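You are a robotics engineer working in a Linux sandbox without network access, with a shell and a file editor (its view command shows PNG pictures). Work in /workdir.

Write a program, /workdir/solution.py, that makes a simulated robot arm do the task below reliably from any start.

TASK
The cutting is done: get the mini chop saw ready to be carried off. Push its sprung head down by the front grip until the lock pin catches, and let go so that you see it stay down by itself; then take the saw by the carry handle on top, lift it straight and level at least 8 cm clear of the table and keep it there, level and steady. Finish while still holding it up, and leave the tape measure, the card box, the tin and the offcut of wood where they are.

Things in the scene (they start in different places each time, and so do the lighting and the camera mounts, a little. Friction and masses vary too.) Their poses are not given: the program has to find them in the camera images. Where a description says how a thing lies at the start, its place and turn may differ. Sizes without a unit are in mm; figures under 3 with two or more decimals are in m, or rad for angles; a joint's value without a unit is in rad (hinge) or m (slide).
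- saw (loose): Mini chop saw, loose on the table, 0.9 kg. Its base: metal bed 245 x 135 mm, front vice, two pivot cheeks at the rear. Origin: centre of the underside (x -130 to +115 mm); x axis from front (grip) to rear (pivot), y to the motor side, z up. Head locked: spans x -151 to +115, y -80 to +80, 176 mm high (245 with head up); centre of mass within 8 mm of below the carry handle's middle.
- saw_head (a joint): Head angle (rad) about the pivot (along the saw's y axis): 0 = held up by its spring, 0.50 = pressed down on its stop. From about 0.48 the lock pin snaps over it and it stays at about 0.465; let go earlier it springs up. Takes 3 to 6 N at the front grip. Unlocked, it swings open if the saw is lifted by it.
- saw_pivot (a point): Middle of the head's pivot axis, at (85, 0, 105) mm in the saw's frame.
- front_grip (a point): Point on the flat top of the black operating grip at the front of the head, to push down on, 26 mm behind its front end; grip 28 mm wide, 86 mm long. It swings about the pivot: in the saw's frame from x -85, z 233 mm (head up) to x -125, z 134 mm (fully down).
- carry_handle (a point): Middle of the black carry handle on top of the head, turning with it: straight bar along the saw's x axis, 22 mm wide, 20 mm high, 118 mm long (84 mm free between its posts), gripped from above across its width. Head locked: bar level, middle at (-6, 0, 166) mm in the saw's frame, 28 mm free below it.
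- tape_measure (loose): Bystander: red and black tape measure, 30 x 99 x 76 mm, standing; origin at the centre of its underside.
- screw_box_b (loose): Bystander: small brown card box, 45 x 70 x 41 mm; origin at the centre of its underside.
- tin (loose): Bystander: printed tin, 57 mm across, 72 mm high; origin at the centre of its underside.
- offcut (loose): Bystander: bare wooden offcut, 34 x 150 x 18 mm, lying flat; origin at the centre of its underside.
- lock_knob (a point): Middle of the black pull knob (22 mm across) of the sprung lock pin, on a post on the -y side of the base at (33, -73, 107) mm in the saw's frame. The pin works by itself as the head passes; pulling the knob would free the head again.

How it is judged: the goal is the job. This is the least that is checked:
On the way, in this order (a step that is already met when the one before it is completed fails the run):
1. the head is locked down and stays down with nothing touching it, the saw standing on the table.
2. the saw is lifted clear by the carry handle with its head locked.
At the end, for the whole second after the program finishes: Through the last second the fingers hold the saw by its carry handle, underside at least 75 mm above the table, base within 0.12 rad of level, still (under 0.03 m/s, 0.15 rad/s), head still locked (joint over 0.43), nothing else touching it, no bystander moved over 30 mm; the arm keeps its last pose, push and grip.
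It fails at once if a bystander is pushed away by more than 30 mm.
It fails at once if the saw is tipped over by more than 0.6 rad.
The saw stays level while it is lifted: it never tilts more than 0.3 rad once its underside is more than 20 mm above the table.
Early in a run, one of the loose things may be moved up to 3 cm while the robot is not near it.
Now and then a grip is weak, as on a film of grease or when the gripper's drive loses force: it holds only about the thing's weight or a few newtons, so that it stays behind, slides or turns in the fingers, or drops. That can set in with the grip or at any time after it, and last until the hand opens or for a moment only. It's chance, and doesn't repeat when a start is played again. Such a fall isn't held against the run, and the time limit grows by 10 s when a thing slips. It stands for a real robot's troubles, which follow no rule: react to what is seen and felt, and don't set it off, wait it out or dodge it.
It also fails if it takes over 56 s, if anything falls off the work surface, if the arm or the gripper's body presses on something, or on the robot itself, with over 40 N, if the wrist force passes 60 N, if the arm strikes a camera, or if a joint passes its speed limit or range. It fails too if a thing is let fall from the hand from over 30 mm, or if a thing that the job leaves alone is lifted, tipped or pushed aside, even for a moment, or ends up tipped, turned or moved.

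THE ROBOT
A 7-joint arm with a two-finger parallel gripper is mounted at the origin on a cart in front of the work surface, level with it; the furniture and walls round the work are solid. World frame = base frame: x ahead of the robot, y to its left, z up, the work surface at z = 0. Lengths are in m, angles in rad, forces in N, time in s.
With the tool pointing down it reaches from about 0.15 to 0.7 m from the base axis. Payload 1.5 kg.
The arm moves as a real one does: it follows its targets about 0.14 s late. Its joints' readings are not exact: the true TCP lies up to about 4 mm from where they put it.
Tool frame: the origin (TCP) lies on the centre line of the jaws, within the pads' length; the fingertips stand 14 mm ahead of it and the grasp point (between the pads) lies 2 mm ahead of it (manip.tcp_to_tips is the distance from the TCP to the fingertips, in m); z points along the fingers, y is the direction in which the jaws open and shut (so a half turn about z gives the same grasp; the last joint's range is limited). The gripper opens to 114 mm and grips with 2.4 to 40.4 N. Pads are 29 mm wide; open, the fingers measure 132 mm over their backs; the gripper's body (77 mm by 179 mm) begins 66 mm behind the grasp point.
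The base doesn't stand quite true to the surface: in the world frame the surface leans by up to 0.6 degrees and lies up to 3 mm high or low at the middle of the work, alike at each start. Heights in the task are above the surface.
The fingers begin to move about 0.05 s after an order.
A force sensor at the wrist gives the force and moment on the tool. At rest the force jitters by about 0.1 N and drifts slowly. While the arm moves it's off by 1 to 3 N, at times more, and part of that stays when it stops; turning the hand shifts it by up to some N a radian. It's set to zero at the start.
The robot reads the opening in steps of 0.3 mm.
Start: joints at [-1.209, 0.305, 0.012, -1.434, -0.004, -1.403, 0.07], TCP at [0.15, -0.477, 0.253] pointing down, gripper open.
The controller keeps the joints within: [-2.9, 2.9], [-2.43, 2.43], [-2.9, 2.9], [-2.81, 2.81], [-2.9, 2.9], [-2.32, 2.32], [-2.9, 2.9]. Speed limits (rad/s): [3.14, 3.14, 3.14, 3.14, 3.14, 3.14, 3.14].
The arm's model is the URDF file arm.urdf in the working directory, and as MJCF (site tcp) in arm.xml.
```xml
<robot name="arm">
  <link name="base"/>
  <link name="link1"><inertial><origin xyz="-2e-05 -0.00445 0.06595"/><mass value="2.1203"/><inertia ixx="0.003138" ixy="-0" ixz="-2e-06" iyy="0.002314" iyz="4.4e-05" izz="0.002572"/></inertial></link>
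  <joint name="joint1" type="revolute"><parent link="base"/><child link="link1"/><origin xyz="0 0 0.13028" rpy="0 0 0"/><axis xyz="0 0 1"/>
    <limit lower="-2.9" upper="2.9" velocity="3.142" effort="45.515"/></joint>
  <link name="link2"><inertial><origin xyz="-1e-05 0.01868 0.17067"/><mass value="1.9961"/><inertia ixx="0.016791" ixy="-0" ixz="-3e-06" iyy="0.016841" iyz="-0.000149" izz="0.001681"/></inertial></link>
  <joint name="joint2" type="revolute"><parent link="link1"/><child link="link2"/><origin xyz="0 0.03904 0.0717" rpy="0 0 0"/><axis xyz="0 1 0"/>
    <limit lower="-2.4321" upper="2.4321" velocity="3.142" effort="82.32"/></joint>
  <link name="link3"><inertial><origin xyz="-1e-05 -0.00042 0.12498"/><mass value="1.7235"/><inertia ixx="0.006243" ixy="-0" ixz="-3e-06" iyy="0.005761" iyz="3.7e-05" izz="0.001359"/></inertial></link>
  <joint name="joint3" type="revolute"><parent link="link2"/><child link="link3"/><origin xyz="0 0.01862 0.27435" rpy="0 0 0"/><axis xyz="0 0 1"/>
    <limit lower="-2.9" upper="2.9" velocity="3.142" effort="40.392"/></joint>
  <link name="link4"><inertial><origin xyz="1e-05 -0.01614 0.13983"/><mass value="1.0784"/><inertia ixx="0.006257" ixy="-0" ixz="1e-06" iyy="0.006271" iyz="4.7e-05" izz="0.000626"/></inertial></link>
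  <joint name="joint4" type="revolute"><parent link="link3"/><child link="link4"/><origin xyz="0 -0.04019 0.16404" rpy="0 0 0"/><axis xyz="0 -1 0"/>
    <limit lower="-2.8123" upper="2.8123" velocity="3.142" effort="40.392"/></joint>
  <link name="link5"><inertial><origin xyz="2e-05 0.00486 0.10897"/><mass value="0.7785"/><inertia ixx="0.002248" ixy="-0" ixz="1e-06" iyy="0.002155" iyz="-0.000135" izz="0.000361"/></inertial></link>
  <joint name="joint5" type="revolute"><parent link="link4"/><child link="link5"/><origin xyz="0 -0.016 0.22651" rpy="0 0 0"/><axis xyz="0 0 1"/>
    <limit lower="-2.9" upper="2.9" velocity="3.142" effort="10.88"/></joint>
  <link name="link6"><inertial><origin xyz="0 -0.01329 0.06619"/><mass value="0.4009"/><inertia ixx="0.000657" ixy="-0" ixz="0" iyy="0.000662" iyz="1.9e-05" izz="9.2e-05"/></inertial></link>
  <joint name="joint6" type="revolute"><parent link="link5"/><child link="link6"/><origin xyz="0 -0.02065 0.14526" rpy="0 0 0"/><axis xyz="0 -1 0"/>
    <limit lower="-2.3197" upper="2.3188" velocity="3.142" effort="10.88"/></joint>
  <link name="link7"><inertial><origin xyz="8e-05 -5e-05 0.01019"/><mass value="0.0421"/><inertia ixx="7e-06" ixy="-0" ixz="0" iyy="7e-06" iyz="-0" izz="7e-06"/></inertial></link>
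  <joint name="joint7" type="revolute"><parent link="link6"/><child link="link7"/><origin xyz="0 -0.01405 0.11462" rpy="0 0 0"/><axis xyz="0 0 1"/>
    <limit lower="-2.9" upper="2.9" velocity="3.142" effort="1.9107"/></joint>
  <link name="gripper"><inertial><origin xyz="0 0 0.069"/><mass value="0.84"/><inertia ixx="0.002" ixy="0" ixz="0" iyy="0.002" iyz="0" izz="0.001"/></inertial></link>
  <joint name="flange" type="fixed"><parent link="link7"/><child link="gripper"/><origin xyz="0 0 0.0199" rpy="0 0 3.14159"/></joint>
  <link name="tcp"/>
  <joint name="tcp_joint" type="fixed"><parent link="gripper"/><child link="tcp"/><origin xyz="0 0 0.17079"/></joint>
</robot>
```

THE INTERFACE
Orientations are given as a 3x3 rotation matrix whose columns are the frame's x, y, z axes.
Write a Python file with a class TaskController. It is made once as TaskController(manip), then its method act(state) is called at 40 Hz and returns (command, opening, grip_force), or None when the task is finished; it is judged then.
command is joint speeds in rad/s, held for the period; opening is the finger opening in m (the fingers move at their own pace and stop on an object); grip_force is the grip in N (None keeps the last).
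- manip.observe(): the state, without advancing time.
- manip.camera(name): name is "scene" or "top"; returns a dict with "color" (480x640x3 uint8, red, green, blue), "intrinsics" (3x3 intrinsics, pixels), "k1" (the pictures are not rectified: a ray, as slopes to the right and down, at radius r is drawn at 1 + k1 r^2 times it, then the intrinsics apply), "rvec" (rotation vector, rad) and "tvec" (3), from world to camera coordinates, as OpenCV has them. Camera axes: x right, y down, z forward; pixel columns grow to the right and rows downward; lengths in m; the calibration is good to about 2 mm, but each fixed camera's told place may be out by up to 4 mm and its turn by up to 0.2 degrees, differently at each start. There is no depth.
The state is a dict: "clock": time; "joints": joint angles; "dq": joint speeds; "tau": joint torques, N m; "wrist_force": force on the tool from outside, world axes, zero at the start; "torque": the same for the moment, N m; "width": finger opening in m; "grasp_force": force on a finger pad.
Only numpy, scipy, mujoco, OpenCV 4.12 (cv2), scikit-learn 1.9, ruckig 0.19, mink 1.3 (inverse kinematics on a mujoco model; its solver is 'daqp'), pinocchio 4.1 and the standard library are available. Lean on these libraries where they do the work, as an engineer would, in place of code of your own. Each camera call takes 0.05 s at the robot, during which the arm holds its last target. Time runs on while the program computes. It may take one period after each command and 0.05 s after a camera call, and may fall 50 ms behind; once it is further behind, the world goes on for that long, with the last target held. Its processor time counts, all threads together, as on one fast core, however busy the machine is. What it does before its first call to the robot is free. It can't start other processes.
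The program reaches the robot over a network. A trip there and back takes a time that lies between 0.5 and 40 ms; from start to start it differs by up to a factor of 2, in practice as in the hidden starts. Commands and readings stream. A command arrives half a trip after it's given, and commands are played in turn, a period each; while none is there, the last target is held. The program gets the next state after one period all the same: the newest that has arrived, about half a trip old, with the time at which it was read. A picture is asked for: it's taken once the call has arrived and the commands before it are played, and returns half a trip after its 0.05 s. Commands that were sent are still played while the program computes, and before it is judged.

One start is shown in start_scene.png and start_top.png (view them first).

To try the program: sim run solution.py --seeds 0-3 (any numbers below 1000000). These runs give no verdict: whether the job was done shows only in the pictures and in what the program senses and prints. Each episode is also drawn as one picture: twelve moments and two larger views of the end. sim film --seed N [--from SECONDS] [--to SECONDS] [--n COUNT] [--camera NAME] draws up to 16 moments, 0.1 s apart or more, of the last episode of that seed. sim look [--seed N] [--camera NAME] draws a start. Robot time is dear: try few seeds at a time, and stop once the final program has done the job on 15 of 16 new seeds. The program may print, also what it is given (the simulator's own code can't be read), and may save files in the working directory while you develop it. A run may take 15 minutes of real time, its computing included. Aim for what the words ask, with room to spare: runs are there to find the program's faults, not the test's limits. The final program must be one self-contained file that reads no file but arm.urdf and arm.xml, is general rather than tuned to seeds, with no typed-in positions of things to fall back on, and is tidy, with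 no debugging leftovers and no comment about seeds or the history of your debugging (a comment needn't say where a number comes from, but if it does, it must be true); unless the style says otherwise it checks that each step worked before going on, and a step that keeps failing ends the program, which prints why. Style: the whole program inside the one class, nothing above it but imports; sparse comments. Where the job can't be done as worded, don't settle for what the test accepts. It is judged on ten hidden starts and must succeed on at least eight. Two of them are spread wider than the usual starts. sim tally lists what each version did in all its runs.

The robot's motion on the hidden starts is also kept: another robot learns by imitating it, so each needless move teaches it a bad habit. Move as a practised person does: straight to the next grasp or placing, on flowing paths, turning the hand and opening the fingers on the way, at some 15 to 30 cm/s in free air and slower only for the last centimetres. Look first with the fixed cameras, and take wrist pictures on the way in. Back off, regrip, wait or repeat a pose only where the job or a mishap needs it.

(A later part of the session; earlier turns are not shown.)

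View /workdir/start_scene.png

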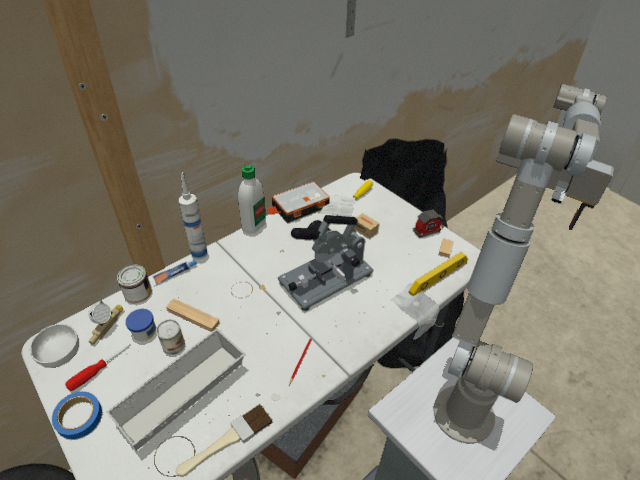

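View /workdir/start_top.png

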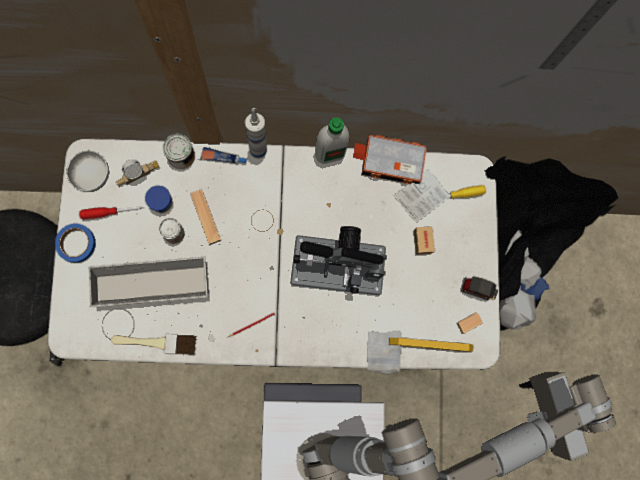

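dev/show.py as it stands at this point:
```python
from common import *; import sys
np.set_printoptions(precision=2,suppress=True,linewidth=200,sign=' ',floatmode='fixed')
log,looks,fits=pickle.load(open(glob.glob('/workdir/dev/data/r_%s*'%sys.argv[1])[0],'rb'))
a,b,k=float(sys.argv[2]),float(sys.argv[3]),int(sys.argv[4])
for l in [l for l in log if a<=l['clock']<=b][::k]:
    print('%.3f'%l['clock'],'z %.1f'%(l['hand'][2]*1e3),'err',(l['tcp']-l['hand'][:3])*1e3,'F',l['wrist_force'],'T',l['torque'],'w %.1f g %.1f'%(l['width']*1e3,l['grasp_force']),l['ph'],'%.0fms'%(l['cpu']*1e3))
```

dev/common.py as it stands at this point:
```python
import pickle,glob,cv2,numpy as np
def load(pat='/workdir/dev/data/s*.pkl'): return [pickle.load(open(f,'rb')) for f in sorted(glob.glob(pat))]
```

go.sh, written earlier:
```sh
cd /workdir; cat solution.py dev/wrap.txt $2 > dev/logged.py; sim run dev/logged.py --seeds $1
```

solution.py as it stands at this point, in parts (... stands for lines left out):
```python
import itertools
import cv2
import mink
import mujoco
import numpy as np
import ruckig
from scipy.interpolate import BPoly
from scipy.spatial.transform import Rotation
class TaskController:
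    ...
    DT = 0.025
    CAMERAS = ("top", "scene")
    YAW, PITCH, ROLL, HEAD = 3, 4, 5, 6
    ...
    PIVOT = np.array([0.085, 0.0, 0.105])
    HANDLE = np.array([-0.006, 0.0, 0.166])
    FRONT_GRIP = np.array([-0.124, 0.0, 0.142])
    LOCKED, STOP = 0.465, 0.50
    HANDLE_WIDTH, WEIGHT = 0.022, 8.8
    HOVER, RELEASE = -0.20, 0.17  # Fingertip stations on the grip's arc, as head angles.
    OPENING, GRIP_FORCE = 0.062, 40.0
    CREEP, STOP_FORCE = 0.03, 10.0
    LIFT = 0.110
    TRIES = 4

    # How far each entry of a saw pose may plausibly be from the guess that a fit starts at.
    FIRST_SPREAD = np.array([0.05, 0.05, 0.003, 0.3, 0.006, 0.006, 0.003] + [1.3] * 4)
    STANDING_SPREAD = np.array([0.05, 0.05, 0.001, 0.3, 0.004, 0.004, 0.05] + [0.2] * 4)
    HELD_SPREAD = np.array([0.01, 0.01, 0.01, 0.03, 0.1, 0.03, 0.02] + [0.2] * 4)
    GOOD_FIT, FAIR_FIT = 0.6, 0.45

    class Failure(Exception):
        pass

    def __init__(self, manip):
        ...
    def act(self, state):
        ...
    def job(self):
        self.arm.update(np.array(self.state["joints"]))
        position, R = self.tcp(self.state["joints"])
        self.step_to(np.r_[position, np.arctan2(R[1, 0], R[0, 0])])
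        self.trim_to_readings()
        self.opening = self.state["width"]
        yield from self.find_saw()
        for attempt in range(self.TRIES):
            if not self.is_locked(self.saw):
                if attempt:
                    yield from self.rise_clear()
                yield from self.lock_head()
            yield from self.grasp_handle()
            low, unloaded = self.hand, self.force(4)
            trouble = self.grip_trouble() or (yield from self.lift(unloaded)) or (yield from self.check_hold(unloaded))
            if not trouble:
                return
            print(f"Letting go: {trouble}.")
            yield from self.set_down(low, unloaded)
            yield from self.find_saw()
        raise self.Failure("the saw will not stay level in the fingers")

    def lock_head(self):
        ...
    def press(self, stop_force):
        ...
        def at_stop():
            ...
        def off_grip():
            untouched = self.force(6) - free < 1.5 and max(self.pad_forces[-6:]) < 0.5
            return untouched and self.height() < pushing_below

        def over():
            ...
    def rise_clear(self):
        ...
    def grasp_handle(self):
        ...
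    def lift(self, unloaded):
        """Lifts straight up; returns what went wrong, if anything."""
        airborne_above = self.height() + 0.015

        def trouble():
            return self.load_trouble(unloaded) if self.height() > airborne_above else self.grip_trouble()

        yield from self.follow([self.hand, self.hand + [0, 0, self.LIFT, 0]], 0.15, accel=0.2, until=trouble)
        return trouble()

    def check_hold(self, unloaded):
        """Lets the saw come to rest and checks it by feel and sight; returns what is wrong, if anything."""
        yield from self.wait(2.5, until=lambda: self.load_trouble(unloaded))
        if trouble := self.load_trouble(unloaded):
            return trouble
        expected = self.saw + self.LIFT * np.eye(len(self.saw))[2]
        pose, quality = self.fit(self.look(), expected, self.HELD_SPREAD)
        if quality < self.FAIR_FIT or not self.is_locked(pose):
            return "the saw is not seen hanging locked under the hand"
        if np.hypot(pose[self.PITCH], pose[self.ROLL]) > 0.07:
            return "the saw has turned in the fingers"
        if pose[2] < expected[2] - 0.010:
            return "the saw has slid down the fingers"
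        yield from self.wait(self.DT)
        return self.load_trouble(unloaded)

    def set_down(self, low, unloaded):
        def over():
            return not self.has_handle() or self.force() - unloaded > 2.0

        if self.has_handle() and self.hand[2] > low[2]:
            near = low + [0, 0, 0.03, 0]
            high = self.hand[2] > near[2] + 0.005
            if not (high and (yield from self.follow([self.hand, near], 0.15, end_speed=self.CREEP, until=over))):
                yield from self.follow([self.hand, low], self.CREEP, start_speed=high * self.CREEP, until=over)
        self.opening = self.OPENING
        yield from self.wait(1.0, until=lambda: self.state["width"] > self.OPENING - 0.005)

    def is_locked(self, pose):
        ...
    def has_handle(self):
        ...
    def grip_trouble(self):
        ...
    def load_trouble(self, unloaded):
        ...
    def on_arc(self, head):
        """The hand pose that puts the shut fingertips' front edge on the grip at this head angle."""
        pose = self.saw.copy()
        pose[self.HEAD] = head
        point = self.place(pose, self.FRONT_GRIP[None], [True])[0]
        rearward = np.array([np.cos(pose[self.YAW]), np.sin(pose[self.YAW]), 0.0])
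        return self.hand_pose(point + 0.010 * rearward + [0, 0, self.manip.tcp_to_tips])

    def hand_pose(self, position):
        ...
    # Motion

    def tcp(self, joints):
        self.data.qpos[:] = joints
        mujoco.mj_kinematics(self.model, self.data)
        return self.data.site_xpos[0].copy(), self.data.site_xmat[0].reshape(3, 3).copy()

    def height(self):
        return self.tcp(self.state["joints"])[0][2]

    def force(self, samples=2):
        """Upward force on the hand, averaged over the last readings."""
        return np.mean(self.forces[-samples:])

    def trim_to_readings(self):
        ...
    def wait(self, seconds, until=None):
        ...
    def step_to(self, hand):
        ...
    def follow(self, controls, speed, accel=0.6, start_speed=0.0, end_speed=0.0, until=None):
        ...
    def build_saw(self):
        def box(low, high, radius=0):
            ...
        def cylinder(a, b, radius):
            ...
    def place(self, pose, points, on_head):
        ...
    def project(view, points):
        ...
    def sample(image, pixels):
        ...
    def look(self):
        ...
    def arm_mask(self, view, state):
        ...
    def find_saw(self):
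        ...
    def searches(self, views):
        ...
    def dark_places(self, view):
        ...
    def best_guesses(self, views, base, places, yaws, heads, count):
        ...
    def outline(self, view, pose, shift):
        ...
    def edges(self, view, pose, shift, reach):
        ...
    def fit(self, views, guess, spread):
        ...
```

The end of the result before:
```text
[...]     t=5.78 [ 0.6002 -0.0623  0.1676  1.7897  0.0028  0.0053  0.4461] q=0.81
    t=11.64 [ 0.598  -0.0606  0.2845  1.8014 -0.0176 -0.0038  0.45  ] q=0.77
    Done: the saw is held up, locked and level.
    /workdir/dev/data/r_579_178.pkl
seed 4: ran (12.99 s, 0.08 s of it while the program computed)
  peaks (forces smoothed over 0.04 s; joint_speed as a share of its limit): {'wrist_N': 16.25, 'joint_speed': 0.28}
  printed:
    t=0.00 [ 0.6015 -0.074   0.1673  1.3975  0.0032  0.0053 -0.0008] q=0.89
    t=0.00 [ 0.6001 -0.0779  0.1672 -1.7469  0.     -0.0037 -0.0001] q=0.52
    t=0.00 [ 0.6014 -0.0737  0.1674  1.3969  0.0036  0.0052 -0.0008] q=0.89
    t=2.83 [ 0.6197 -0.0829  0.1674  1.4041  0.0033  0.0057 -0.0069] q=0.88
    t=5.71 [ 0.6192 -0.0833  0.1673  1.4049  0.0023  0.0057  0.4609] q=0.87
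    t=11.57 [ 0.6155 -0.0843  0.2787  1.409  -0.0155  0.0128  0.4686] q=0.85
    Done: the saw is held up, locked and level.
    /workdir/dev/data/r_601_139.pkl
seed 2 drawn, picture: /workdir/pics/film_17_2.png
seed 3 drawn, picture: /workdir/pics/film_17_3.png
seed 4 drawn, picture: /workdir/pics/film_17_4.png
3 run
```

```bash
cd /workdir/dev; python show.py 605 3 7.6 3; cat > sway.py <<'E'
from common import *; import sys, mujoco
np.set_printoptions(precision=0,suppress=True,linewidth=250,sign=' ')
m=mujoco.MjModel.from_xml_path('../arm.xml'); d=mujoco.MjData(m)
rows=[]
for f in sys.argv[1:]:
    log,looks,fits=pickle.load(open(glob.glob('data/r_%s*'%f)[0],'rb'))
    L=[l for l in log if 'lift' in l['ph'] or 'check' in l['ph']]
    P=[];V=[];W=[]
    for l in L:
        d.qpos[:]=l['joints']; mujoco.mj_forward(m,d); p=d.site_xpos[0]+.166*d.site_xmat[0].reshape(3,3)[:,2]; P.append(p)
        jp=np.zeros((3,7));jr=np.zeros((3,7)); mujoco.mj_jac(m,d,jp,jr,p,m.nbody-1); V.append(jp@l['dq']); W.append(jr@l['dq'])
    P=np.array(P); k=[i for i,l in enumerate(L) if 'check' in l['ph']][0]
    v=np.linalg.norm(P[2:]-P[:-2],axis=1)/.05
    print(f,'v mm/s per .2s',np.array([v[i:i+8].max() for i in range(k,len(v),8)])*1e3)
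    print('    from dq',np.array([np.linalg.norm(V[i:i+8],axis=1).max() for i in range(k,len(v),8)])*1e3,'w',np.array([np.linalg.norm(W[i:i+8],axis=1).max() for i in range(k,len(v),8)])*1e3)
    im=np.full((360,1700,3),255,'uint8'); cv2.line(im,(k*9,0),(k*9,360),(0,0,0))
    E=np.array([l['joints']-l['q'] for l in L])
    for y,c in (((P[:,0]-P[-1,0]),(0,0,255)),((P[:,1]-P[-1,1]),(0,160,0)),(np.array([l['wrist_force'][2] for l in L])/1500,(255,0,0))):
        cv2.polylines(im,[np.int32(np.c_[np.arange(len(y))*9,180-y*2e4])],False,c,1)
    rows.append(im)
cv2.imwrite('/tmp/z.png',np.vstack(rows))
E
python sway.py 605 579 601
```

View /tmp/z.png

```text
3.008 z 276.4 err [-3.60 -0.64  5.83] F [-0.05  0.25 -0.43] T [ 0.05 -0.04  0.00] w 0.3 g 0.0 lock_head/press/follow 48ms
3.183 z 276.0 err [-1.06 -1.33  5.58] F [ 0.12  0.15 -0.03] T [ 0.02 -0.02  0.01] w 0.3 g 0.0 lock_head/press/follow 0ms
3.258 z 273.9 err [-1.36 -4.33  6.85] F [-0.04 -0.01 -0.53] T [ 0.02 -0.03  0.01] w 0.3 g 0.0 lock_head/press/follow 0ms
3.333 z 269.0 err [-0.81 -9.18 10.32] F [ 0.16  0.06 -0.04] T [ 0.02  0.00  0.00] w 0.3 g 0.0 lock_head/press/follow 1ms
3.408 z 261.6 err [  3.27 -14.01  15.81] F [-0.10 -0.93  0.85] T [-0.13  0.01  0.00] w 0.3 g 0.0 lock_head/press/follow 0ms
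3.483 z 253.6 err [  9.16 -12.34  17.82] F [-0.32  0.63  0.73] T [ 0.01 -0.01  0.00] w 0.3 g 0.0 lock_head/press/follow 0ms
3.558 z 245.6 err [11.70 -8.81 15.73] F [ 0.73  1.29 -0.98] T [ 0.06 -0.00  0.01] w 0.3 g 0.0 lock_head/press/follow 0ms
3.633 z 237.5 err [13.05 -5.43 14.85] F [-0.02  0.79 -0.15] T [ 0.11 -0.03  0.00] w 0.3 g 0.0 lock_head/press/follow 0ms
3.708 z 229.2 err [13.44 -4.94 15.45] F [-0.03 -0.14  2.91] T [ 0.01  0.00  0.00] w 0.3 g 1.4 lock_head/press/follow 0ms
3.783 z 220.7 err [13.32 -4.94 16.63] F [-0.87  1.02  3.52] T [ 0.00  0.02 -0.00] w 0.3 g 1.4 lock_head/press/follow 0ms
3.858 z 212.1 err [12.81 -4.85 17.08] F [ 0.14 -0.15  4.21] T [ 0.06  0.01  0.00] w 0.3 g 1.5 lock_head/press/follow 0ms
3.933 z 203.3 err [12.50 -4.70 17.74] F [ 1.00  0.63  4.79] T [ 0.02 -0.00  0.00] w 0.3 g 2.3 lock_head/press/follow 0ms
4.008 z 194.3 err [12.27 -4.62 18.62] F [ 1.49  0.97  4.26] T [ 0.01  0.00  0.01] w 0.3 g 2.4 lock_head/press/follow 0ms
4.083 z 185.2 err [11.91 -4.53 19.14] F [ 0.75 -0.70  4.73] T [ 0.03  0.01  0.00] w 0.3 g 2.6 lock_head/press/follow 0ms
4.158 z 176.0 err [11.55 -4.40 19.63] F [-1.13  0.58  6.33] T [-0.01 -0.05  0.00] w 0.3 g 3.1 lock_head/press/follow 0ms
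4.233 z 167.7 err [10.69 -4.17 18.27] F [ 0.86  0.35  3.22] T [ 0.00 -0.21  0.01] w 0.3 g 1.8 lock_head/press/follow 0ms
4.308 z 162.3 err [ 9.52 -3.86 14.85] F [ 2.20  0.08  3.04] T [-0.01 -0.34  0.01] w 0.3 g 1.9 lock_head/press/follow 0ms
4.383 z 159.3 err [ 8.42 -3.54 10.63] F [ 2.43 -0.03  2.73] T [-0.02 -0.58  0.01] w 0.3 g 1.8 lock_head/press/follow 0ms
4.458 z 157.0 err [ 7.20 -3.35  7.71] F [ 3.97  0.60  3.18] T [-0.00 -0.82 -0.01] w 0.3 g 1.8 lock_head/press/follow 0ms
4.533 z 154.8 err [ 5.10 -3.00  6.22] F [ 3.09 -0.26  3.28] T [-0.11 -0.75  0.01] w 0.3 g 1.7 lock_head/press/follow 0ms
4.608 z 152.5 err [ 3.68 -2.72  5.84] F [ 4.58 -1.43  1.93] T [-0.08 -0.50  0.01] w 0.3 g 0.5 lock_head/press/follow 0ms
4.683 z 150.3 err [ 2.11 -2.20  5.65] F [ 2.39 -0.89  3.52] T [-0.14 -0.48  0.01] w 0.3 g 1.7 lock_head/press/follow 0ms
4.758 z 148.0 err [ 2.09 -2.17  6.19] F [ 2.96 -0.38  3.07] T [-0.13 -0.51 -0.00] w 0.3 g 1.8 lock_head/press/follow 0ms
4.833 z 145.8 err [ 2.07 -2.17  6.52] F [ 3.17  0.25  5.86] T [-0.09 -0.50  0.00] w 0.3 g 3.4 lock_head/press/follow 0ms
4.908 z 145.1 err [ 2.08 -2.17  6.68] F [  0.89   0.39  13.06] T [ 0.08 -0.06  0.00] w 0.3 g 6.8 lock_head/follow 0ms
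4.983 z 146.5 err [ 1.78 -2.04  5.02] F [ 0.34 -0.15 16.31] T [-0.01  0.05  0.00] w 0.3 g 8.6 lock_head/follow 0ms
5.058 z 150.9 err [ 0.91 -1.82  0.65] F [  0.40   0.58  17.19] T [ 0.07  0.04 -0.00] w 0.3 g 8.8 lock_head/follow 1ms
5.133 z 158.5 err [-0.70 -1.32 -6.79] F [ 0.34 -0.11 14.18] T [-0.01  0.03  0.00] w 0.3 g 7.3 lock_head/follow 0ms
5.208 z 168.8 err [ -3.09  -0.60 -16.26] F [ 2.73 -1.01  1.93] T [-0.14 -0.57  0.00] w 0.3 g 1.7 lock_head/follow 0ms
5.283 z 180.3 err [ -5.89   0.27 -22.75] F [ 2.69 -0.72  2.65] T [-0.18 -0.52  0.01] w 0.3 g 1.5 lock_head/follow 0ms
5.358 z 191.6 err [-13.00   4.26 -28.04] F [-1.58  1.41 -1.44] T [ 0.06  0.11 -0.01] w 0.3 g 0.0 lock_head/follow 0ms
5.433 z 201.7 err [-12.47   6.74 -28.89] F [-0.60  0.42 -0.50] T [-0.05 -0.00 -0.01] w 0.3 g 0.0 lock_head/follow 0ms
5.508 z 209.0 err [-10.28   7.08 -25.52] F [-1.71  0.44 -0.56] T [ 0.05 -0.04  0.00] w 0.3 g 0.0 lock_head/follow 0ms
5.583 z 213.1 err [ -8.63   6.03 -19.88] F [-1.40  2.08  0.23] T [ 0.06 -0.04 -0.01] w 0.3 g 0.0 lock_head/follow 0ms
5.658 z 214.4 err [ -6.25   4.67 -13.13] F [-0.50  0.51 -0.82] T [ 0.05 -0.00  0.00] w 0.3 g 0.0 lock_head/follow 0ms
5.733 z 214.5 err [-3.49  3.01 -7.44] F [ 0.57 -0.28  0.22] T [ 0.04 -0.02  0.00] w 0.3 g 0.0 grasp_handle/follow 50ms
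5.917 z 214.5 err [-1.43  1.02 -2.53] F [-0.30  0.25 -0.32] T [ 0.02 -0.03 -0.01] w 1.2 g 0.0 grasp_handle/follow 0ms
5.992 z 214.5 err [-4.03  1.55 -1.78] F [-0.22  0.44 -0.61] T [ 0.03 -0.01 -0.01] w 7.5 g 0.0 grasp_handle/follow 0ms
6.067 z 214.5 err [-9.26  2.96 -0.14] F [-0.71  0.45  0.16] T [ 0.03 -0.01 -0.01] w 15.6 g 0.0 grasp_handle/follow 1ms
6.142 z 214.5 err [-16.47   5.33   0.96] F [-1.70  0.33 -0.61] T [ 0.03  0.09  0.00] w 23.9 g 0.0 grasp_handle/follow 1ms
6.217 z 214.2 err [-21.24   8.48   1.40] F [-0.35  0.05 -0.39] T [ 0.03  0.03  0.01] w 32.3 g 0.0 grasp_handle/follow 0ms
6.292 z 213.4 err [-24.86   9.80   2.07] F [-0.08  0.02 -0.35] T [-0.00 -0.00  0.01] w 40.7 g 0.0 grasp_handle/follow 0ms
6.367 z 211.3 err [-26.29   9.73   3.72] F [-0.37  2.10 -0.28] T [ 0.02 -0.00  0.00] w 49.1 g 0.0 grasp_handle/follow 0ms
6.442 z 206.6 err [-26.00   9.61   7.43] F [ 0.40  1.09  0.20] T [ 0.03 -0.00  0.01] w 57.5 g 0.0 grasp_handle/follow 0ms
6.517 z 197.3 err [-22.50   8.55  14.32] F [ 0.33 -0.36  0.07] T [ 0.03 -0.02  0.01] w 61.0 g 0.0 grasp_handle/follow 0ms
6.592 z 185.6 err [-13.87   6.06  20.83] F [-0.01 -0.37 -0.18] T [ 0.01 -0.01 -0.01] w 61.9 g 0.0 grasp_handle/follow 0ms
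6.667 z 175.8 err [-7.30  2.73 21.93] F [-1.04 -0.50 -0.97] T [ 0.02  0.00 -0.00] w 61.9 g 0.0 grasp_handle/follow 0ms
6.742 z 169.1 err [-2.93 -0.55 18.11] F [ 1.18 -0.71 -1.33] T [-0.09  0.01  0.02] w 61.9 g 0.0 grasp_handle/follow 0ms
6.817 z 165.8 err [ 1.08 -0.46 13.50] F [ 2.11  1.09  0.30] T [ 0.02 -0.04  0.00] w 61.9 g 0.0 grasp_handle/follow 0ms
6.892 z 165.0 err [ 1.63 -0.53  7.54] F [ 0.42  0.23  0.33] T [ 0.02  0.01 -0.00] w 61.9 g 0.0 grasp_handle/follow 1ms
6.967 z 165.0 err [ 1.44 -0.59  3.28] F [ 0.15  0.13 -0.59] T [ 0.02 -0.02 -0.00] w 61.9 g 0.0 grasp_handle/wait 0ms
7.042 z 165.0 err [ 1.45 -0.56  1.44] F [-0.01  0.27 -0.44] T [ 0.01 -0.01  0.00] w 59.4 g 0.0 grasp_handle/wait 0ms
7.117 z 165.0 err [ 1.35 -0.66  0.73] F [ 0.17  0.24 -0.22] T [ 0.03 -0.01  0.00] w 52.6 g 0.0 grasp_handle/wait 0ms
7.192 z 165.0 err [ 1.21 -0.82  0.38] F [ 0.21  0.27 -0.11] T [ 0.02 -0.02 -0.00] w 44.2 g 0.0 grasp_handle/wait 0ms
7.267 z 165.0 err [ 1.07 -0.91  0.14] F [-0.28  0.31  0.06] T [ 0.03 -0.01  0.00] w 35.8 g 0.0 grasp_handle/wait 0ms
7.342 z 165.0 err [ 0.97 -0.95 -0.06] F [-0.77  0.47 -0.42] T [ 0.01 -0.02  0.00] w 27.4 g 0.0 grasp_handle/wait 0ms
7.417 z 165.0 err [ 0.20 -3.54 -0.09] F [ 0.20 -1.31 -0.42] T [-0.17 -0.01  0.01] w 21.8 g 40.0 grasp_handle/wait 0ms
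7.492 z 165.1 err [ 0.21 -3.51 -0.13] F [-0.06 -0.74 -0.45] T [-0.24  0.00  0.00] w 21.8 g 40.0 lift/follow 0ms
7.567 z 165.5 err [ 0.20 -3.51 -0.61] F [-0.26 -0.82 -0.45] T [-0.27  0.00  0.00] w 21.8 g 40.0 lift/follow 0ms
605 v mm/s per .2s [ 16.   5.   5.   2.   1.   0.   1.   0.   0.   0.   0.   0.   0.]
    from dq [ 19.   6.   5.   2.   2.   2.   1.   1.   1.   1.   2.   1.   2.] w [ 22.  13.  11.   5.   7.   3.   2.   3.   3.   3.   3.   3.   3.]
579 v mm/s per .2s [ 34.  30.  17.  14.  11.   3.   3.   1.   1.   1.   1.   0.   1.]
    from dq [ 35.  31.  17.  16.  12.   4.   3.   2.   2.   2.   2.   2.   1.] w [ 76.  66.  39.  34.  24.   8.   6.   4.   3.   4.   4.   4.   3.]
601 v mm/s per .2s [ 36.  31.  23.  14.   8.   5.   3.   1.   1.   1.   1.   1.   1.]
    from dq [ 39.  33.  23.  16.   8.   7.   3.   1.   2.   2.   1.   1.   2.] w [ 78.  71.  50.  34.  17.  16.   7.   3.   3.   4.   3.   3.   4.]
```

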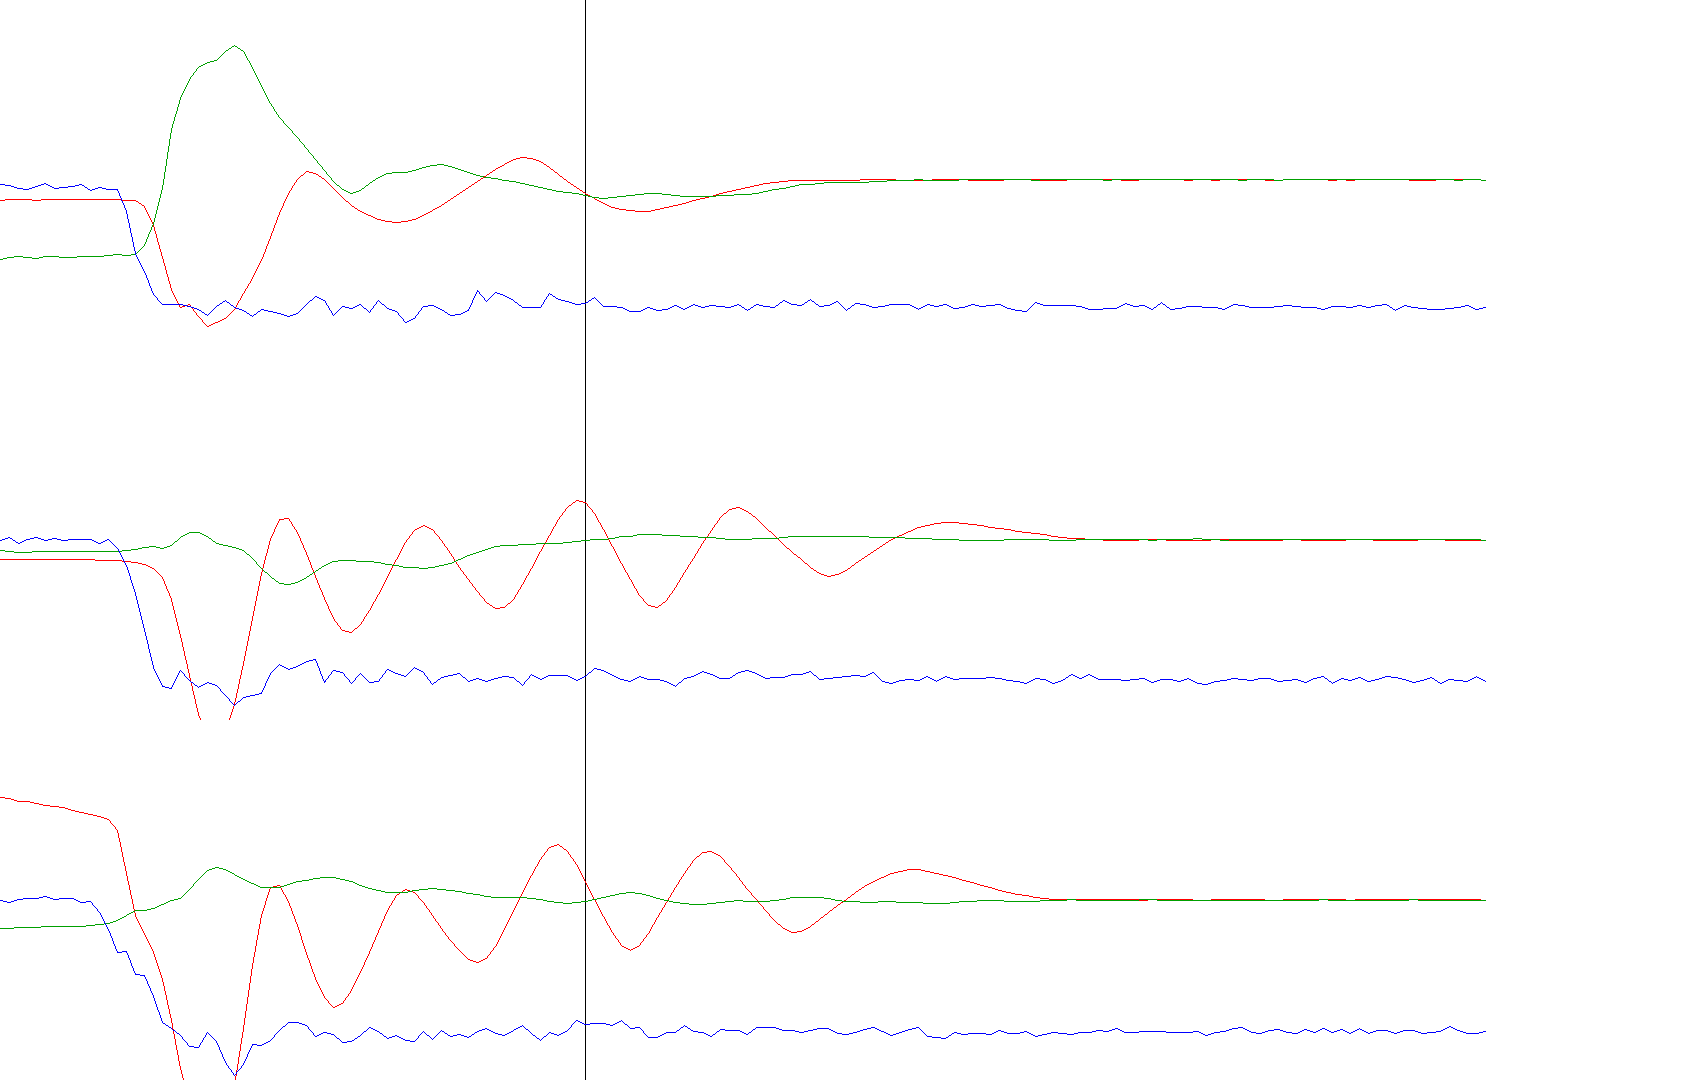

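```bash
cd /workdir; cat > dev/ov.py <<'E'
import sys,os; os.chdir('/workdir'); sys.path[:0]=['/workdir','/workdir/dev']
from common import *; from solution import TaskController
np.set_printoptions(precision=4,suppress=True,linewidth=160)
class M:
    tcp_to_tips=.014
    def camera(s,n): return s.v[('top','scene').index(n)]
    def observe(s): return s.st
m=M(); c=TaskController(m)
def views(look): m.st,m.v=look; return c.look()
def draw(view,pose,n,z=3,h=78):
    sh=pose[7+2*n:9+2*n]
    p0=np.int32(c.project(view,c.place(pose,np.array([[-.01,0,.1]]),[False]))[0])
    a=(255*(view['color'][...,::-1]/255.)**.7).astype('uint8'); a[view['arm']>0,0]=220
    a=cv2.resize(cv2.getRectSubPix(a,(2*h+1,2*h+1),tuple(map(float,p0))),None,fx=z,fy=z,interpolation=cv2.INTER_CUBIC)
    for p in c.outline(view,pose,sh)[2]: cv2.circle(a,np.int32(np.round((p-p0+h+.5)*z-.5)),1,(0,0,255),-1)
    return a
if __name__=='__main__':
    rows=[]
    for spec in sys.argv[1:]:
        f,*ks=spec.split(':'); log,looks,fits=pickle.load(open(glob.glob('dev/data/r_%s*'%f)[0],'rb')); r=[]
        for k in ks:
            k=int(k)%len(looks); v=views(looks[k]); p=max((x for x in fits if x[0]==k),key=lambda x:x[3])[2]
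            r+=[draw(v[n],p,n) for n in (0,1)]
        rows.append(np.hstack(r))
    cv2.imwrite('/tmp/z.png',np.vstack(rows))
E
python dev/ov.py 605:2:3 579:2:3 601:2:3
cat > /tmp/b.py <<'E'
import sys; sys.path.insert(0,'/workdir/dev')
from common import *
for d in load():
    A=[];B=[]
    for n in ('top','scene'):
        v=d[n]; a=v['color'].astype(int); g=((a[...,1]-a[...,0]>25)&(a[...,1]-a[...,2]>12)).astype('uint8')
        k,l,st,ce=cv2.connectedComponentsWithStats(g); ok=[i for i in range(1,k) if 30<st[i,4]<600]
        uv=ce[min(ok,key=lambda i:ce[i,1])]
        r=cv2.undistortPoints(uv[None,None],v['intrinsics'],np.array([v['k1'],0,0,0]))[0,0]; R=cv2.Rodrigues(v['rvec'])[0]
        u=R.T@np.r_[r,1]; u/=np.linalg.norm(u); P=np.eye(3)-np.outer(u,u); A.append(P); B.append(P@(-R.T@v['tvec']))
    print(np.linalg.solve(sum(A),sum(B)).round(3))
E
python /tmp/b.py
```

View /tmp/z.png

```text
[0.829 0.005 0.212]
[ 0.837 -0.004  0.202]
[ 0.843 -0.     0.197]
[ 0.835 -0.002  0.21 ]
[0.827 0.002 0.213]
[ 0.839 -0.001  0.209]
[0.833 0.001 0.212]
[ 0.839 -0.002  0.202]
[ 0.841 -0.001  0.203]
[0.832 0.001 0.216]
[0.833 0.001 0.21 ]
[ 0.828 -0.     0.208]
```

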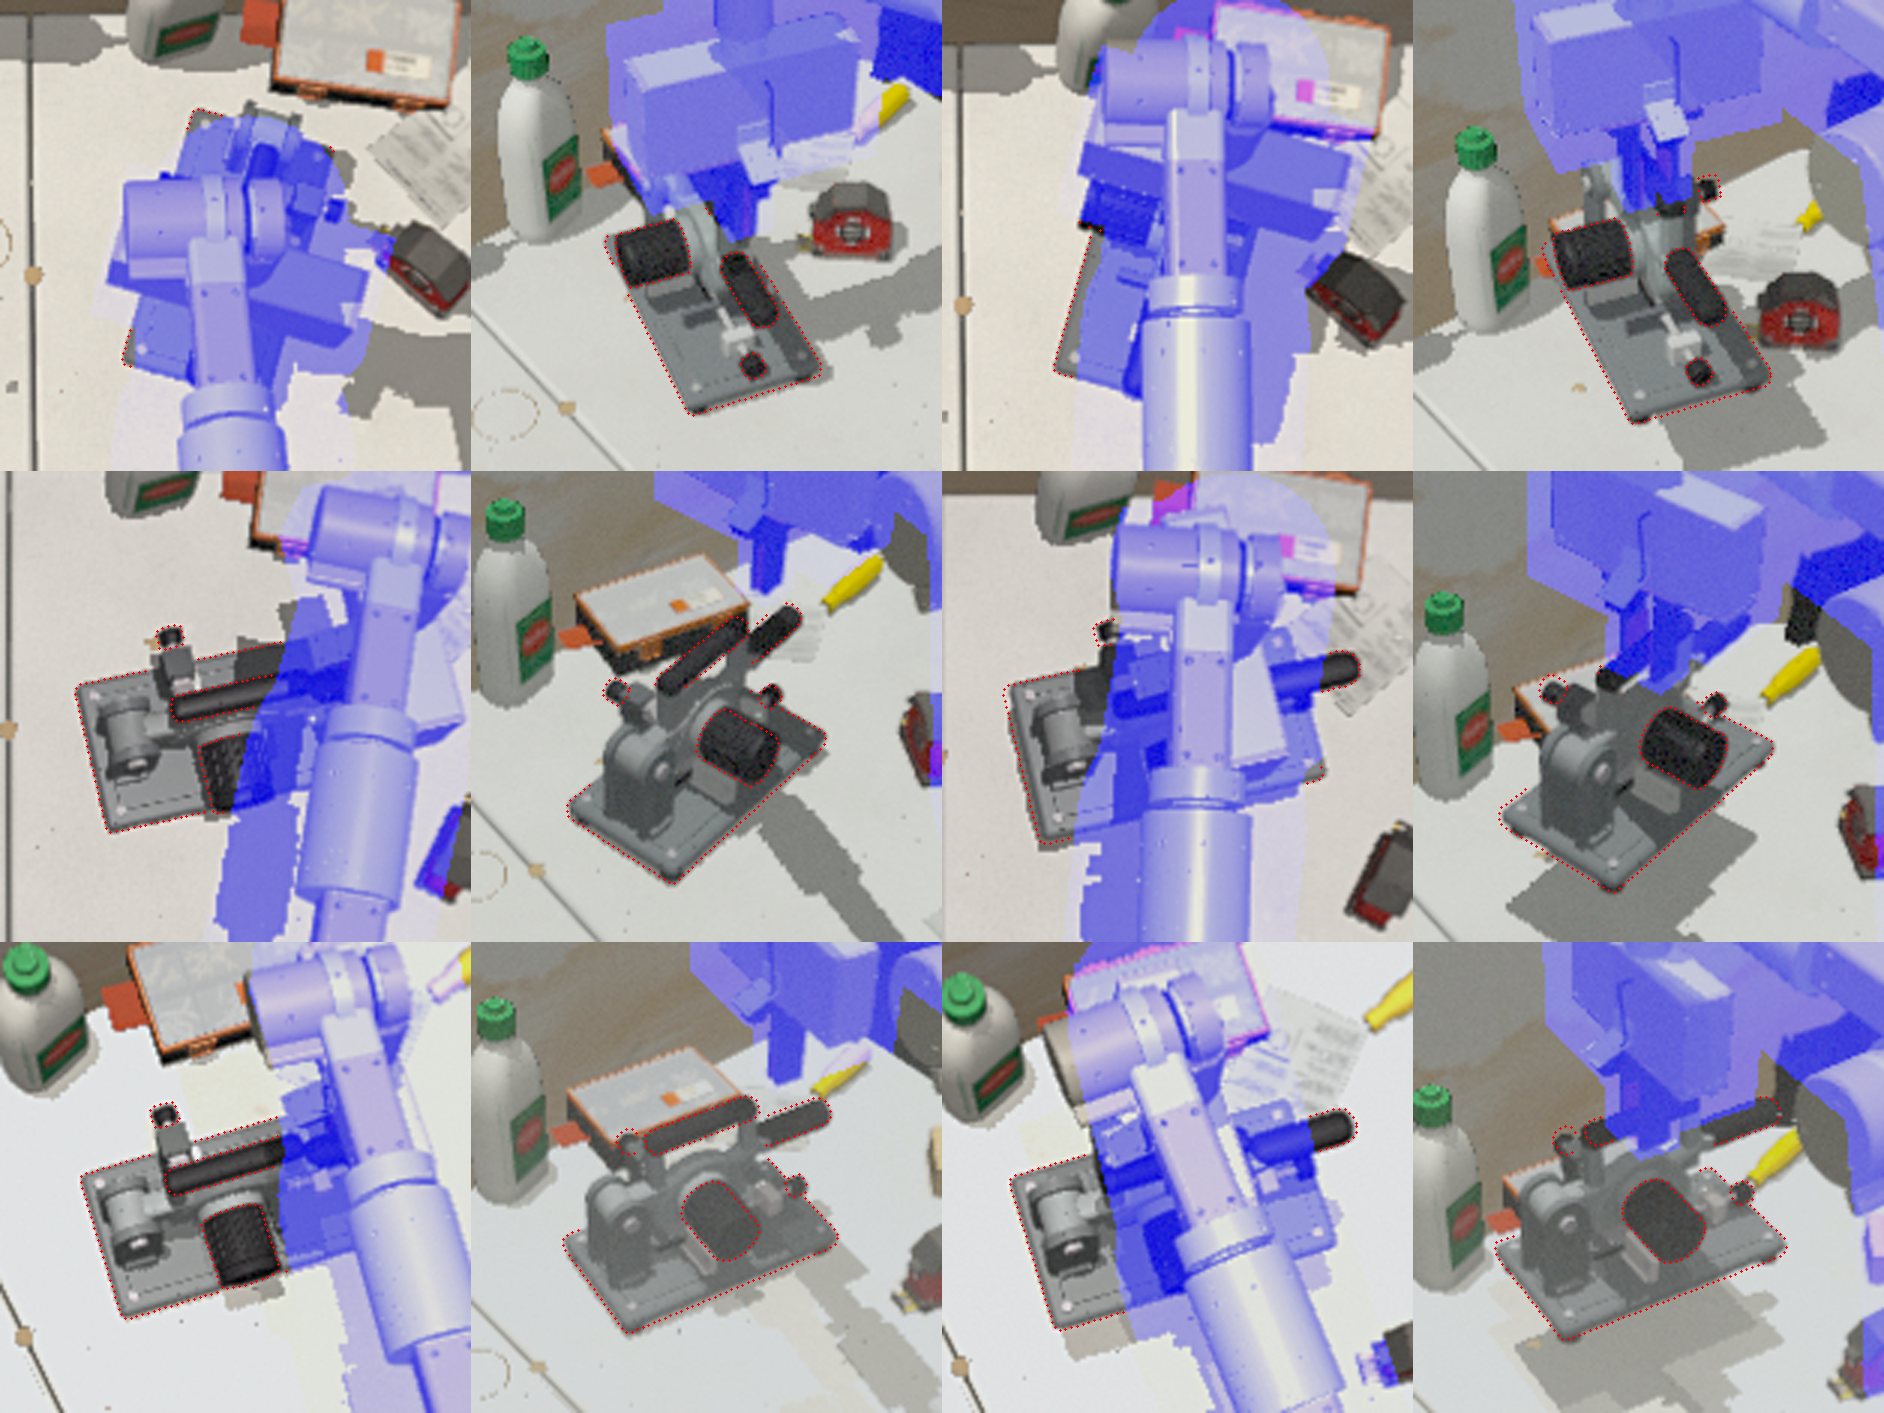

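```bash
cd /workdir; python - <<'E'
s=open('solution.py').read()
a=s.index("    def check_hold"); b=s.index("    def set_down")
s=s[:a]+'''    def check_hold(self, grasped_at, unloaded):
        """Lets the saw come to rest and checks it by feel and sight; returns what is wrong, if anything."""
        yield from self.wait(0.1)
        earlier, _ = self.fit_in_hand(grasped_at)
        speeds = []

        def settled():
            speeds.append(self.sway())
            return self.load_trouble(unloaded) or (len(speeds) >= 12 and max(speeds[-12:]) < 0.018)

        yield from self.wait(3.0, until=settled)
        if trouble := self.load_trouble(unloaded):
            return trouble
        pose, quality = self.fit_in_hand(grasped_at)
        if quality < self.FAIR_FIT or not self.is_locked(pose):
            return "the saw is not seen hanging locked under the hand"
        if np.hypot(pose[self.PITCH], pose[self.ROLL]) > 0.07 or abs(pose[self.PITCH] - earlier[self.PITCH]) > 0.035:
            return "the saw has turned in the fingers"
        if self.saw[2] - pose[2] > 0.009 or earlier[2] - pose[2] > 0.005:
            return "the saw has slid down the fingers"
        yield from self.wait(self.DT)
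        return self.load_trouble(unloaded)

    def fit_in_hand(self, grasped_at):
        """The hanging saw's pose, less the hand's travel since the grasp."""
        views = self.look()
        travel = np.pad(self.tcp(self.manip.observe()["joints"])[0] - grasped_at, (0, len(self.saw) - 3))
        pose, quality = self.fit(views, self.saw + travel, self.HELD_SPREAD)
        return pose - travel, quality

'''+s[b:]
s=s.replace('''            low, unloaded = self.hand, self.force(4)
            trouble = self.grip_trouble() or (yield from self.lift(unloaded)) or (yield from self.check_hold(unloaded))
''','''            low, grasped_at, unloaded = self.hand, self.position(), self.force(4)
            trouble = (self.grip_trouble() or (yield from self.lift(unloaded))
                       or (yield from self.check_hold(grasped_at, unloaded)))
''').replace("self.height()","self.position()[2]").replace('''    def height(self):
        return self.tcp(self.state["joints"])[0][2]
''','''    def position(self):
        return self.tcp(self.state["joints"])[0]

    def sway(self):
        """Speed of the held saw's base, from the joint speeds."""
        ends = [self.tcp(self.state["joints"] + t * np.asarray(self.state["dq"])) for t in (0.0, self.DT)]
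        before, after = (position + self.HANDLE[2] * R[:, 2] for position, R in ends)
        return np.linalg.norm(after - before) / self.DT
''').replace("[0.01, 0.01, 0.01, 0.03, 0.1, 0.03, 0.02]","[0.002, 0.002, 0.01, 0.02, 0.1, 0.015, 0.015]")
open('solution.py','w').write(s)
E
cat > /tmp/h.py <<'E'
import sys; sys.path.insert(0,'/workdir/dev')
from ov import *
for f in sorted(glob.glob('dev/data/r_*')):
    log,looks,fits=pickle.load(open(f,'rb'))
    c.saw=[x for x in fits if x[0]==2][0][2]
    g=[l for l in log if l['ph'].startswith('lift')][0]['tcp']
    m.st,m.v=looks[-1]
    p,q=c.fit_in_hand(g); print(f,(p-c.saw)[:7],q)
E
python /tmp/h.py
cat > dev/when.py <<'E'
import subprocess,sys,cv2,numpy as np
for s in sys.argv[1:]:
    o=subprocess.run(f'sim film --seed {s} --from 0 --to 3.75 --n 16 --camera scene',shell=True,capture_output=True,text=True).stdout.split()[-1]
    a=cv2.imread(o,0).astype(int); T=[a[225*r+105:225*r+140,300*c+125:300*c+165] for r in range(4) for c in range(4)]
    print(s,[int((abs(x-y)>50).sum()) for x,y in zip(T,T[1:])])
E
python dev/when.py 0 1 2 3 4
```

```text
dev/data/r_579_178.pkl [-0.0009  0.0002  0.0056  0.0086 -0.0217  0.0005  0.0042] 0.7603854208514651
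dev/data/r_601_139.pkl [-0.0006 -0.0012  0.0015  0.0017 -0.0121  0.0053  0.0048] 0.8500218274506885
dev/data/r_605_-29.pkl [ 0.0005  0.0002  0.0004  0.0003 -0.0084  0.0024  0.0007] 0.8698672756508905
0 [0, 0, 0, 0, 0, 0, 0, 0, 0, 0, 0, 0, 93, 0, 0]
1 [0, 0, 0, 0, 0, 0, 0, 0, 0, 294, 64, 100, 58, 18, 20]
2 [0, 0, 0, 0, 0, 244, 0, 0, 0, 0, 0, 11, 0, 1, 11]
3 [0, 0, 0, 0, 0, 0, 0, 191, 0, 12, 42, 20, 5, 26, 21]
4 [0, 0, 0, 0, 0, 0, 0, 0, 0, 17, 1, 187, 6, 10, 5]
```

```bash
cd /workdir; sed -i 's/point + 0.010 \* rearward/point + 0.008 * rearward/' solution.py
cat > dev/inj.tmpl <<'E'

_B2 = TaskController
class TaskController(_B2):
    AIM, WEAK_AT, WEAK_N, WEAK_FOR, SPOOF = CONFIG
    aimed=False; t0=None; over=False
    def press(s, f):
        if not s.aimed:
            s.aimed=True; c,n=np.cos(s.saw[3]),np.sin(s.saw[3]); s.saw[:2]+=np.array([[c,-n],[n,c]])@s.AIM
        return (yield from super().press(f))
    def act(s, st):
        if s.t0 is None and st['grasp_force']>30: s.t0=st['clock']
        weak = s.t0 is not None and not s.over and s.WEAK_AT<=st['clock']-s.t0
        if weak and s.SPOOF and st['grasp_force']>.5: st=dict(st,grasp_force=40.)
        r=super().act(st)
        if r is None: return r
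        if weak and r[1]>0.03: s.over=True
        if weak and st['clock']-s.t0<s.WEAK_AT+s.WEAK_FOR: return r[0],r[1],s.WEAK_N
        return r
E
inj(){ sed "s/CONFIG/$2/" dev/inj.tmpl > dev/inj.txt; bash dev/go.sh $1 dev/inj.txt | grep -v 't=0.00'; }
inj 5 "(0,.026),0,2.4,99,True"; inj 6 "(0,-.018),1.5,2.4,99,True"
```

```text
seed 5: ran (16.78 s, 0.07 s of it while the program computed)
  peaks (forces smoothed over 0.04 s; joint_speed as a share of its limit): {'wrist_N': 19.48, 'joint_speed': 0.58}
  printed:
    t=3.55 [ 0.6034  0.0537  0.1674 -2.0777 -0.0006 -0.0036  0.0069] q=0.86
    The head is not locked yet.
    t=5.38 [ 0.577   0.066   0.1674 -2.0711 -0.0007 -0.0034  0.0036] q=0.84
    t=8.56 [ 0.577   0.0665  0.1676 -2.0643 -0.001  -0.0034  0.4678] q=0.82
    Letting go: the saw's weight is not on the hand.
    t=11.58 [ 0.5784  0.0651  0.1675 -2.0774 -0.001  -0.004   0.4842] q=0.85
    t=14.66 [ 0.5808  0.0649  0.2784 -2.0743 -0.0018  0.      0.4903] q=0.80
    t=15.36 [ 0.5797  0.065   0.2784 -2.0732 -0.0075 -0.006   0.4887] q=0.82
    Done: the saw is held up, locked and level.
    /workdir/dev/data/r_603_-208.pkl
seed 5 drawn, picture: /workdir/pics/film_18_5.png
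1 run
seed 6: ran (15.14 s, 0.11 s of it while the program computed)
  peaks (forces smoothed over 0.04 s; joint_speed as a share of its limit): {'wrist_N': 15.94, 'joint_speed': 0.21}
  printed:
    t=2.81 [ 0.5967 -0.123   0.168   2.0427  0.0016  0.0067  0.0357] q=0.84
    t=5.63 [ 0.6197 -0.1258  0.1679  2.0414  0.0008  0.0067  0.4747] q=0.88
    Letting go: the handle is not between the fingers.
    t=9.41 [ 0.6388 -0.1359  0.1679  2.0142  0.0002  0.0061  0.4619] q=0.88
    t=12.87 [ 0.6428 -0.1361  0.2813  2.019   0.0105 -0.0074  0.4627] q=0.82
    t=13.72 [ 0.6431 -0.1354  0.2796  2.0197  0.0033 -0.0017  0.4623] q=0.84
    Done: the saw is held up, locked and level.
    /workdir/dev/data/r_595_203.pkl
seed 6 drawn, picture: /workdir/pics/film_19_6.png
1 run
```

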